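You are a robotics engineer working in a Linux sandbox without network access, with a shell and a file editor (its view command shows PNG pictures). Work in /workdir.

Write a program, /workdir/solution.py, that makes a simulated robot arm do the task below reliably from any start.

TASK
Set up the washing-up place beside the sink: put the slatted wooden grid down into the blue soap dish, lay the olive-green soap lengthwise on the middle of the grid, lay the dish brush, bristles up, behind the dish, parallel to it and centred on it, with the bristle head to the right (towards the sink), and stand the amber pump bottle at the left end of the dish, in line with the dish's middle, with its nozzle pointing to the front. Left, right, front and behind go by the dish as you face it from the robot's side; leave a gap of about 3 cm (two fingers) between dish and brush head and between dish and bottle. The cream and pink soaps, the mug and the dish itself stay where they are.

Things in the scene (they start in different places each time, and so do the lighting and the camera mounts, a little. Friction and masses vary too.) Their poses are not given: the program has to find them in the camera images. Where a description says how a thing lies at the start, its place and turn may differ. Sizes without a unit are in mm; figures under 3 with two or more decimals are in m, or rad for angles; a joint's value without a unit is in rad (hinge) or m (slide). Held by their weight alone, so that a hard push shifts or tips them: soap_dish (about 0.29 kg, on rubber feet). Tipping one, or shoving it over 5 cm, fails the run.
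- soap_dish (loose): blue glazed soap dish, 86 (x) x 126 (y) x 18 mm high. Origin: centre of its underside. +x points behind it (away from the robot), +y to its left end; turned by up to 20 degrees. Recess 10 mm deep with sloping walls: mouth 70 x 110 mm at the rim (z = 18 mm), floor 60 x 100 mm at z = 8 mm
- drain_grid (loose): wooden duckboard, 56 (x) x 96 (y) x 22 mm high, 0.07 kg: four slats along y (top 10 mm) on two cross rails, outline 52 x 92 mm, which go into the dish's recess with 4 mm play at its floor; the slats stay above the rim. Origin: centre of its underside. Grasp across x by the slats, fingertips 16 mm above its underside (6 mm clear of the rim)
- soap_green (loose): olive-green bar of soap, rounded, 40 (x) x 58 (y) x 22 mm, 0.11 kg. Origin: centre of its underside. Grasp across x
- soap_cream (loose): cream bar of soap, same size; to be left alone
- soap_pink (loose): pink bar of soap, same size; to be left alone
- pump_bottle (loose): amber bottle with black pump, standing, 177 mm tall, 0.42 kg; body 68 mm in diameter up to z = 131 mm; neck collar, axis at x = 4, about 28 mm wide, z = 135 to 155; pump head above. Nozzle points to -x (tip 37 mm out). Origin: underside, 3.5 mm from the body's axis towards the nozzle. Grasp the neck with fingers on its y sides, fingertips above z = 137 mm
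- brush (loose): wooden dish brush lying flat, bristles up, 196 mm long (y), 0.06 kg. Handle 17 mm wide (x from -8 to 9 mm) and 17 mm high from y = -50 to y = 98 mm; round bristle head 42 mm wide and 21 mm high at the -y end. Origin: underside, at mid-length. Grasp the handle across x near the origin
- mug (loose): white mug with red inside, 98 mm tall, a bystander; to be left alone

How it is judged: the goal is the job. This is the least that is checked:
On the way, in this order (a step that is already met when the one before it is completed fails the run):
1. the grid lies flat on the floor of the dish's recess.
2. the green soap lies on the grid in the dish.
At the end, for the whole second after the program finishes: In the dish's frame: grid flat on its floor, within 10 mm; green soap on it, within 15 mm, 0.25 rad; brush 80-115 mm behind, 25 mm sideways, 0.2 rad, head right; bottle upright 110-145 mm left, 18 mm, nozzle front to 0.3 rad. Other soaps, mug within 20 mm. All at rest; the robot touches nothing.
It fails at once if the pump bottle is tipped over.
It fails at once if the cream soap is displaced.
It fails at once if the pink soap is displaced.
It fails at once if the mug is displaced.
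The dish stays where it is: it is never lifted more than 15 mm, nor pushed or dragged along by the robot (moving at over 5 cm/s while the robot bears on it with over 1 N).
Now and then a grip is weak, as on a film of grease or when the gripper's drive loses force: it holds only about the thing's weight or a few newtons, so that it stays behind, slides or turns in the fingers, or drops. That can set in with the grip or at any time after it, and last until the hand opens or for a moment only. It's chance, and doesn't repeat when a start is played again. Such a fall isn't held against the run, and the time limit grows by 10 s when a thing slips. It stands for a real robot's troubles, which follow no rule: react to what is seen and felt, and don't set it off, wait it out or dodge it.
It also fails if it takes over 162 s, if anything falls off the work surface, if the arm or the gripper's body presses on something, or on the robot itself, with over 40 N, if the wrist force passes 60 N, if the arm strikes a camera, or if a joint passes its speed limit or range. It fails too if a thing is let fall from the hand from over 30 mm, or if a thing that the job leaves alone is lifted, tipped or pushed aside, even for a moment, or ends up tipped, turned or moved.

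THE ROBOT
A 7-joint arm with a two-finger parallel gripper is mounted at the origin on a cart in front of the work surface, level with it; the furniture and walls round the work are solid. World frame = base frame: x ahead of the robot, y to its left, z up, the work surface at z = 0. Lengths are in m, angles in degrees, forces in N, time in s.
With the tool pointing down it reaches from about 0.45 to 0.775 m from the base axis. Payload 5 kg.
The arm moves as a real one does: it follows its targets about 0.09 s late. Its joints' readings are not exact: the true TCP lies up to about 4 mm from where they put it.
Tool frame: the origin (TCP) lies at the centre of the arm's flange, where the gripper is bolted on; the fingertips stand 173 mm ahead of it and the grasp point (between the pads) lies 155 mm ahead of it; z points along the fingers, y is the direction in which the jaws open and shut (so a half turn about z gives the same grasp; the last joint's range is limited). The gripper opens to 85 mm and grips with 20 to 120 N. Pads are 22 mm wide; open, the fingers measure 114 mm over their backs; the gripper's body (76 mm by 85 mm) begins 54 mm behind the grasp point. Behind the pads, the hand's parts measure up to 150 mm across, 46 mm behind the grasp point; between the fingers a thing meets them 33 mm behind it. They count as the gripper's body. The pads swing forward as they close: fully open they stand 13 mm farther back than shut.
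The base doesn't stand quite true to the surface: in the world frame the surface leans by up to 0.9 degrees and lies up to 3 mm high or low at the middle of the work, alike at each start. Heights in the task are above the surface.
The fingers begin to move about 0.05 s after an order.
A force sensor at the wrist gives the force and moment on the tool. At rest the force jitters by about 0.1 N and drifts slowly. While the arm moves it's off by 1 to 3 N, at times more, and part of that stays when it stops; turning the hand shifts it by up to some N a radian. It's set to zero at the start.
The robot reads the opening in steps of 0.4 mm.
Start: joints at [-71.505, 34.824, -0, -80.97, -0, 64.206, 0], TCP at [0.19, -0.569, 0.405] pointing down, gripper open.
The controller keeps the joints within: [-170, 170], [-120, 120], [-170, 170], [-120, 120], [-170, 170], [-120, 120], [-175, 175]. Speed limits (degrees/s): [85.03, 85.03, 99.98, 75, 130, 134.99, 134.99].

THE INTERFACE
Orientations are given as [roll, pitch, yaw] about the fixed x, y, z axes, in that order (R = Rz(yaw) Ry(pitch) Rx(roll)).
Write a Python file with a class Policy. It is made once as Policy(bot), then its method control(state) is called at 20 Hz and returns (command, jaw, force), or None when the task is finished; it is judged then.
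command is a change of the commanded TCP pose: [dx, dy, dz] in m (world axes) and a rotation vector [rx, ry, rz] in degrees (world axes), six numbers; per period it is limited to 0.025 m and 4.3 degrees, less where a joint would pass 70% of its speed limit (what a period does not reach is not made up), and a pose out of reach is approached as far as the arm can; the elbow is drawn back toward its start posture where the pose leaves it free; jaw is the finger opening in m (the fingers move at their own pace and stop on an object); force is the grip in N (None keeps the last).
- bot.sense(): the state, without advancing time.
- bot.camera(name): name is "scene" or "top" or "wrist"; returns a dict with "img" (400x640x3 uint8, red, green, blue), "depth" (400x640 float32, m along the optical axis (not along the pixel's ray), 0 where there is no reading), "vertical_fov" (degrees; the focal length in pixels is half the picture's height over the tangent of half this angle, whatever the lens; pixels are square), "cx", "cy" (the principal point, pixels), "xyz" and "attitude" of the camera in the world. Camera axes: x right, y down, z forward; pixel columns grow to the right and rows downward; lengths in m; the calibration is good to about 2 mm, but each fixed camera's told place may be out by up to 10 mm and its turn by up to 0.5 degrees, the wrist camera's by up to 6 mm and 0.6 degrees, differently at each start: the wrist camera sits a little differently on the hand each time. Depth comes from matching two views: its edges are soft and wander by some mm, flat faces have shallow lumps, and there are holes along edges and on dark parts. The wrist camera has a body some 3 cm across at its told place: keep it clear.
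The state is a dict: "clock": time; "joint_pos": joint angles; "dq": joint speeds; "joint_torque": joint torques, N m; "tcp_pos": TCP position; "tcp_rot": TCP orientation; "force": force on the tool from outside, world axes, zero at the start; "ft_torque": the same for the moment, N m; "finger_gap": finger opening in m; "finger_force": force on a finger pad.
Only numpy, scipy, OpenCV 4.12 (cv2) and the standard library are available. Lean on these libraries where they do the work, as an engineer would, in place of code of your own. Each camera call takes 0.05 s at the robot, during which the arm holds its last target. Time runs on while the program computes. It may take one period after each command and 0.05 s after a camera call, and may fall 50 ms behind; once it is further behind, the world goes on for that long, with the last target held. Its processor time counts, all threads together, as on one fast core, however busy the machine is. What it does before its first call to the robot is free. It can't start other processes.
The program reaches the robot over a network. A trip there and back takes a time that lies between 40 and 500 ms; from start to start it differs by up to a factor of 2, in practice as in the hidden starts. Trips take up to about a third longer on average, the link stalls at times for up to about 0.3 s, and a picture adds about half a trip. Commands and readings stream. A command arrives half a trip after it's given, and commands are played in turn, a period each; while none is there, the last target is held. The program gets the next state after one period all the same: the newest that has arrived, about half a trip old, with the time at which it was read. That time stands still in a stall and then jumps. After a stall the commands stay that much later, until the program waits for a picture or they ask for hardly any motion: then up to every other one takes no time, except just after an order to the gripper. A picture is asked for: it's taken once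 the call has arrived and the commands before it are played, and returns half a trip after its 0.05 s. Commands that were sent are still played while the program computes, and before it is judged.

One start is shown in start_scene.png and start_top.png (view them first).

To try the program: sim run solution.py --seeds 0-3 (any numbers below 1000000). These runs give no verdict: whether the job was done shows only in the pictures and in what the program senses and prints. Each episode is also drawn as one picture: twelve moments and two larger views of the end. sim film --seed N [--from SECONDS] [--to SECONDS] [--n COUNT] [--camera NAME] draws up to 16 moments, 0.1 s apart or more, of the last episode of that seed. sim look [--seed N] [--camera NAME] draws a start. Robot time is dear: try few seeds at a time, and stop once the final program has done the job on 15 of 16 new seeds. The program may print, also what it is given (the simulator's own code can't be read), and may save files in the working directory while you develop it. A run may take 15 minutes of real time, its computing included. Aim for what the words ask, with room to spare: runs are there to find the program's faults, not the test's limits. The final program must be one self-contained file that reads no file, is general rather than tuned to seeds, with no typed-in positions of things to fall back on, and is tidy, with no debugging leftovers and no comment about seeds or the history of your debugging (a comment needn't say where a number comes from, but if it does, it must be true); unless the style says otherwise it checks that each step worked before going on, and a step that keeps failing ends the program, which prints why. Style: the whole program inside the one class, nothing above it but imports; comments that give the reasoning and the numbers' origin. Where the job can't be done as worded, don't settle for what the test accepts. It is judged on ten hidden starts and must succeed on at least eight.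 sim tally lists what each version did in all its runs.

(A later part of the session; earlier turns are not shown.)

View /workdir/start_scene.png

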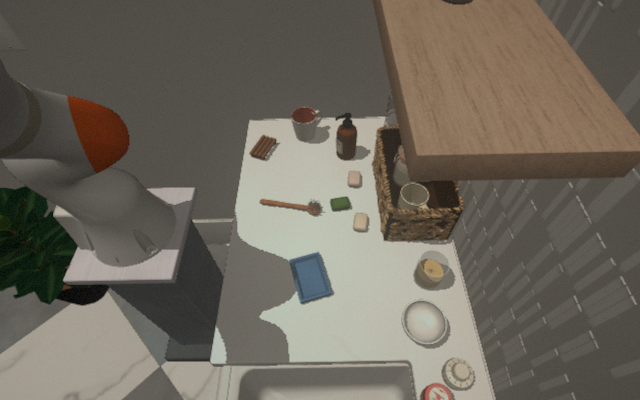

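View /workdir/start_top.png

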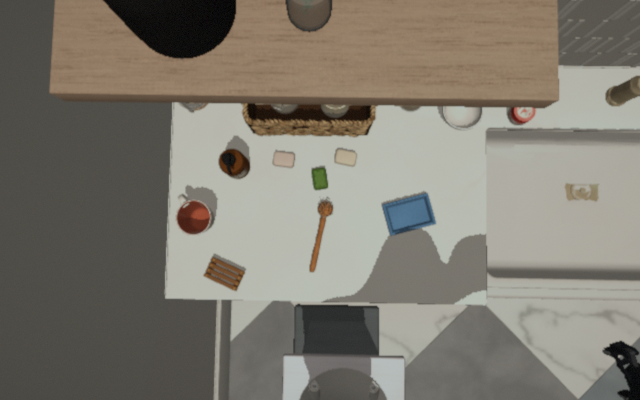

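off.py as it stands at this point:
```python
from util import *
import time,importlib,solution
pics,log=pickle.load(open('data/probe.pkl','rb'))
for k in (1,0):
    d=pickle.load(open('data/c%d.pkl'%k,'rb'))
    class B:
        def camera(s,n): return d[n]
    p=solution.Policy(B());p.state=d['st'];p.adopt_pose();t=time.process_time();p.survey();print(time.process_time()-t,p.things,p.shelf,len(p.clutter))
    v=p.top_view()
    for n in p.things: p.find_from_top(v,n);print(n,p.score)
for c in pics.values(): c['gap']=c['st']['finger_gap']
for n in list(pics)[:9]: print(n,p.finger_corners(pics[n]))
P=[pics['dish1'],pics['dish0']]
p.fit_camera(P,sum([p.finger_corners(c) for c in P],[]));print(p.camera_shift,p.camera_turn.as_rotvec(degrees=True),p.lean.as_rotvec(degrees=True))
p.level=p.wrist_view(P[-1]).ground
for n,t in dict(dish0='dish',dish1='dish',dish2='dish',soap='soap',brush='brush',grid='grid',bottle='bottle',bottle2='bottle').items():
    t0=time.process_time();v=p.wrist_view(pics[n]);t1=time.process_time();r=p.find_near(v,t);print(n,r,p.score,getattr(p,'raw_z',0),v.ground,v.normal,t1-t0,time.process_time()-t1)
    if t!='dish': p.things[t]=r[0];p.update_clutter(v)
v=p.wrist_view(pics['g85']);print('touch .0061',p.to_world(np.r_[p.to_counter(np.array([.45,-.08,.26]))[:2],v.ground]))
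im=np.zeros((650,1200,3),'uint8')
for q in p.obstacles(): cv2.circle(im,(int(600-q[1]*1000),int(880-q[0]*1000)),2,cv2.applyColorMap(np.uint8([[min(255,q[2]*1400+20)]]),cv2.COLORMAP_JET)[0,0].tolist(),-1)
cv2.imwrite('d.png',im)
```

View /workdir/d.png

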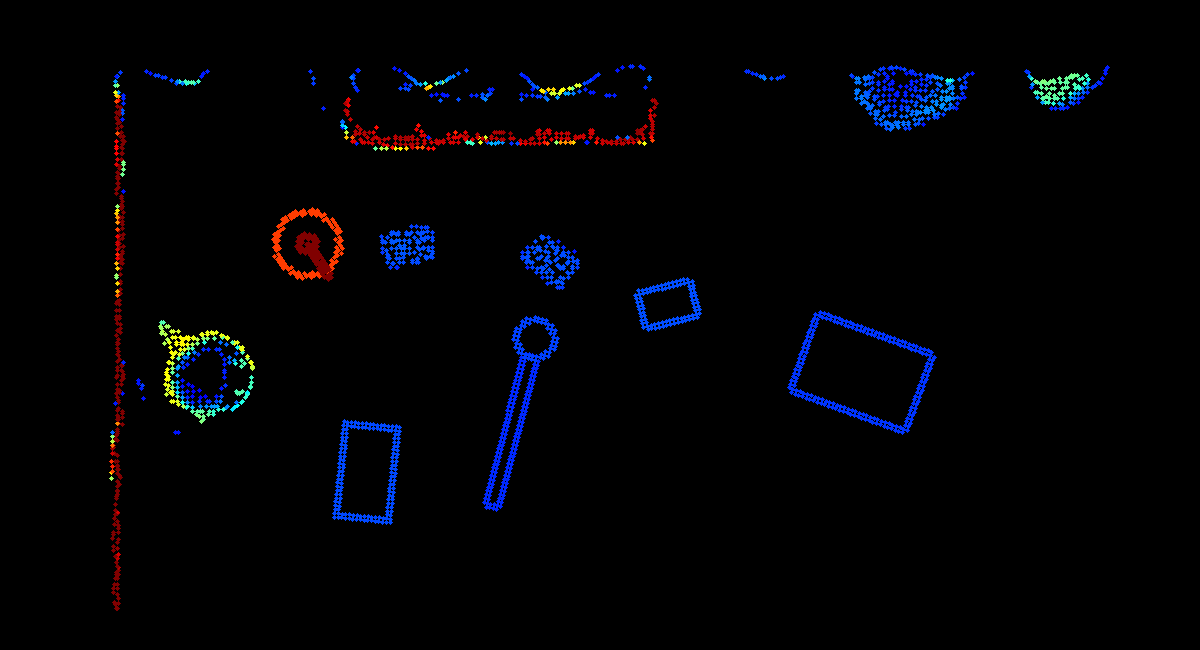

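```bash
cd /workdir; cat > off2.py <<'E'
exec(open('off.py').read().split('for n,t in dict')[0].replace('print(','(lambda *a:0)('))
for n in ('g85','g56','g30','g0'):
    c=pics[n];f=p.focal(c);dep=c['depth'];u,w=np.meshgrid(np.arange(640),np.arange(400))
    L=np.dstack([(u-c['cx'])/f*dep,(w-c['cy'])/f*dep,dep])
    T=(p.camera_turn*p.mount_turn).apply(L.reshape(-1,3)).reshape(400,640,3)+p.mount_place+p.camera_shift
    b=cv2.blur(c['img'].max(2),(3,3))
    near=cv2.erode((b<90).astype('uint8'),np.ones((11,11)))>0
    for nm,m in (('grey',(b>38)&(b<70)),('black',b<28)):
      for z0 in (.135,.145,.155,.165):
        k=m&near&(dep>0)&(T[...,2]>z0)&(T[...,2]<z0+.01)&(w>240)
        if nm=='black': k&=(np.abs(T[...,0])<.007)&(np.abs(T[...,1])<c['gap']/2+.005)
        if k.sum()>10: print(n,nm,z0,k.sum(),'x',np.median(T[k][:,0]).round(4),'|y|',np.median(np.abs(T[k][:,1])).round(4),c['gap']/2)
    if n in('g56','g30'): print(p.finger_corners(c),[p.project_corner(c,s,np.r_[p.camera_shift,p.camera_turn.as_rotvec()]) for s in(-1,1)])
for n in ('dish0','dish1','dish2'):
    v=p.wrist_view(pics[n]);pose=p.find_near(v,'dish')[0];m=p.mask(v,'dish')
    o=np.vstack(cv2.findContours(m,cv2.RETR_EXTERNAL,cv2.CHAIN_APPROX_NONE)[0]).astype(float)
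    e=cv2.perspectiveTransform(o,np.linalg.inv(p.plane_to_image(v,.017)))[:,0];l=p.turn(e-pose[:2],-pose[3])
    print(n,[np.median(l[(l[:,i]*s>h-.004)&(abs(l[:,1-i])<.03),i]).round(4) for i,h in((0,.043),(1,.063)) for s in(-1,1)], np.nanpercentile(v.height[m>0],[30,95]))
E
python3 off2.py
```

```text
g85 grey 0.135 574 x 0.0123 |y| 0.0467 0.042432000000000004
g85 grey 0.145 170 x 0.0122 |y| 0.0454 0.042432000000000004
g85 black 0.135 740 x 0.0017 |y| 0.0428 0.042432000000000004
g85 black 0.145 583 x 0.0013 |y| 0.0428 0.042432000000000004
g85 black 0.155 43 x 0.0025 |y| 0.0428 0.042432000000000004
g56 grey 0.135 604 x 0.0123 |y| 0.0323 0.028032
g56 grey 0.145 403 x 0.0122 |y| 0.0322 0.028032
g56 grey 0.155 138 x 0.0122 |y| 0.0311 0.028032
g56 black 0.135 420 x 0.0019 |y| 0.0283 0.028032
g56 black 0.145 334 x 0.0009 |y| 0.0283 0.028032
g56 black 0.155 153 x 0.0015 |y| 0.0282 0.028032
[(-1, array([236.1821, 265.775 ])), (1, array([385.0502, 266.125 ]))] [array([236.0049, 265.73  ]), array([385.5674, 264.6236])]
g30 grey 0.135 613 x 0.0124 |y| 0.0187 0.014976
g30 grey 0.145 482 x 0.0123 |y| 0.019 0.014976
g30 grey 0.155 221 x 0.0124 |y| 0.0181 0.014976
g30 black 0.135 449 x 0.0019 |y| 0.0158 0.014976
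g30 black 0.145 68 x 0.0047 |y| 0.0153 0.014976
[(-1, array([271.8608, 260.7693])), (1, array([350.289 , 260.1859]))] [array([271.9298, 261.1641]), array([349.9486, 260.5918])]
g0 grey 0.135 527 x 0.0123 |y| 0.0036 0.0
g0 grey 0.145 495 x 0.0123 |y| 0.0042 0.0
g0 grey 0.155 224 x 0.0125 |y| 0.003 0.0
g0 black 0.135 305 x 0.0004 |y| 0.0007 0.0
dish0 [np.float64(-0.0427), np.float64(0.0426), np.float64(-0.0619), np.float64(0.0618)] [0.0085 0.0182]
dish1 [np.float64(-0.0419), np.float64(0.0419), np.float64(-0.0623), np.float64(0.0623)] [0.0085 0.0183]
dish2 [np.float64(-0.0419), np.float64(0.0419), np.float64(-0.0623), np.float64(0.0623)] [0.0085 0.0182]
```

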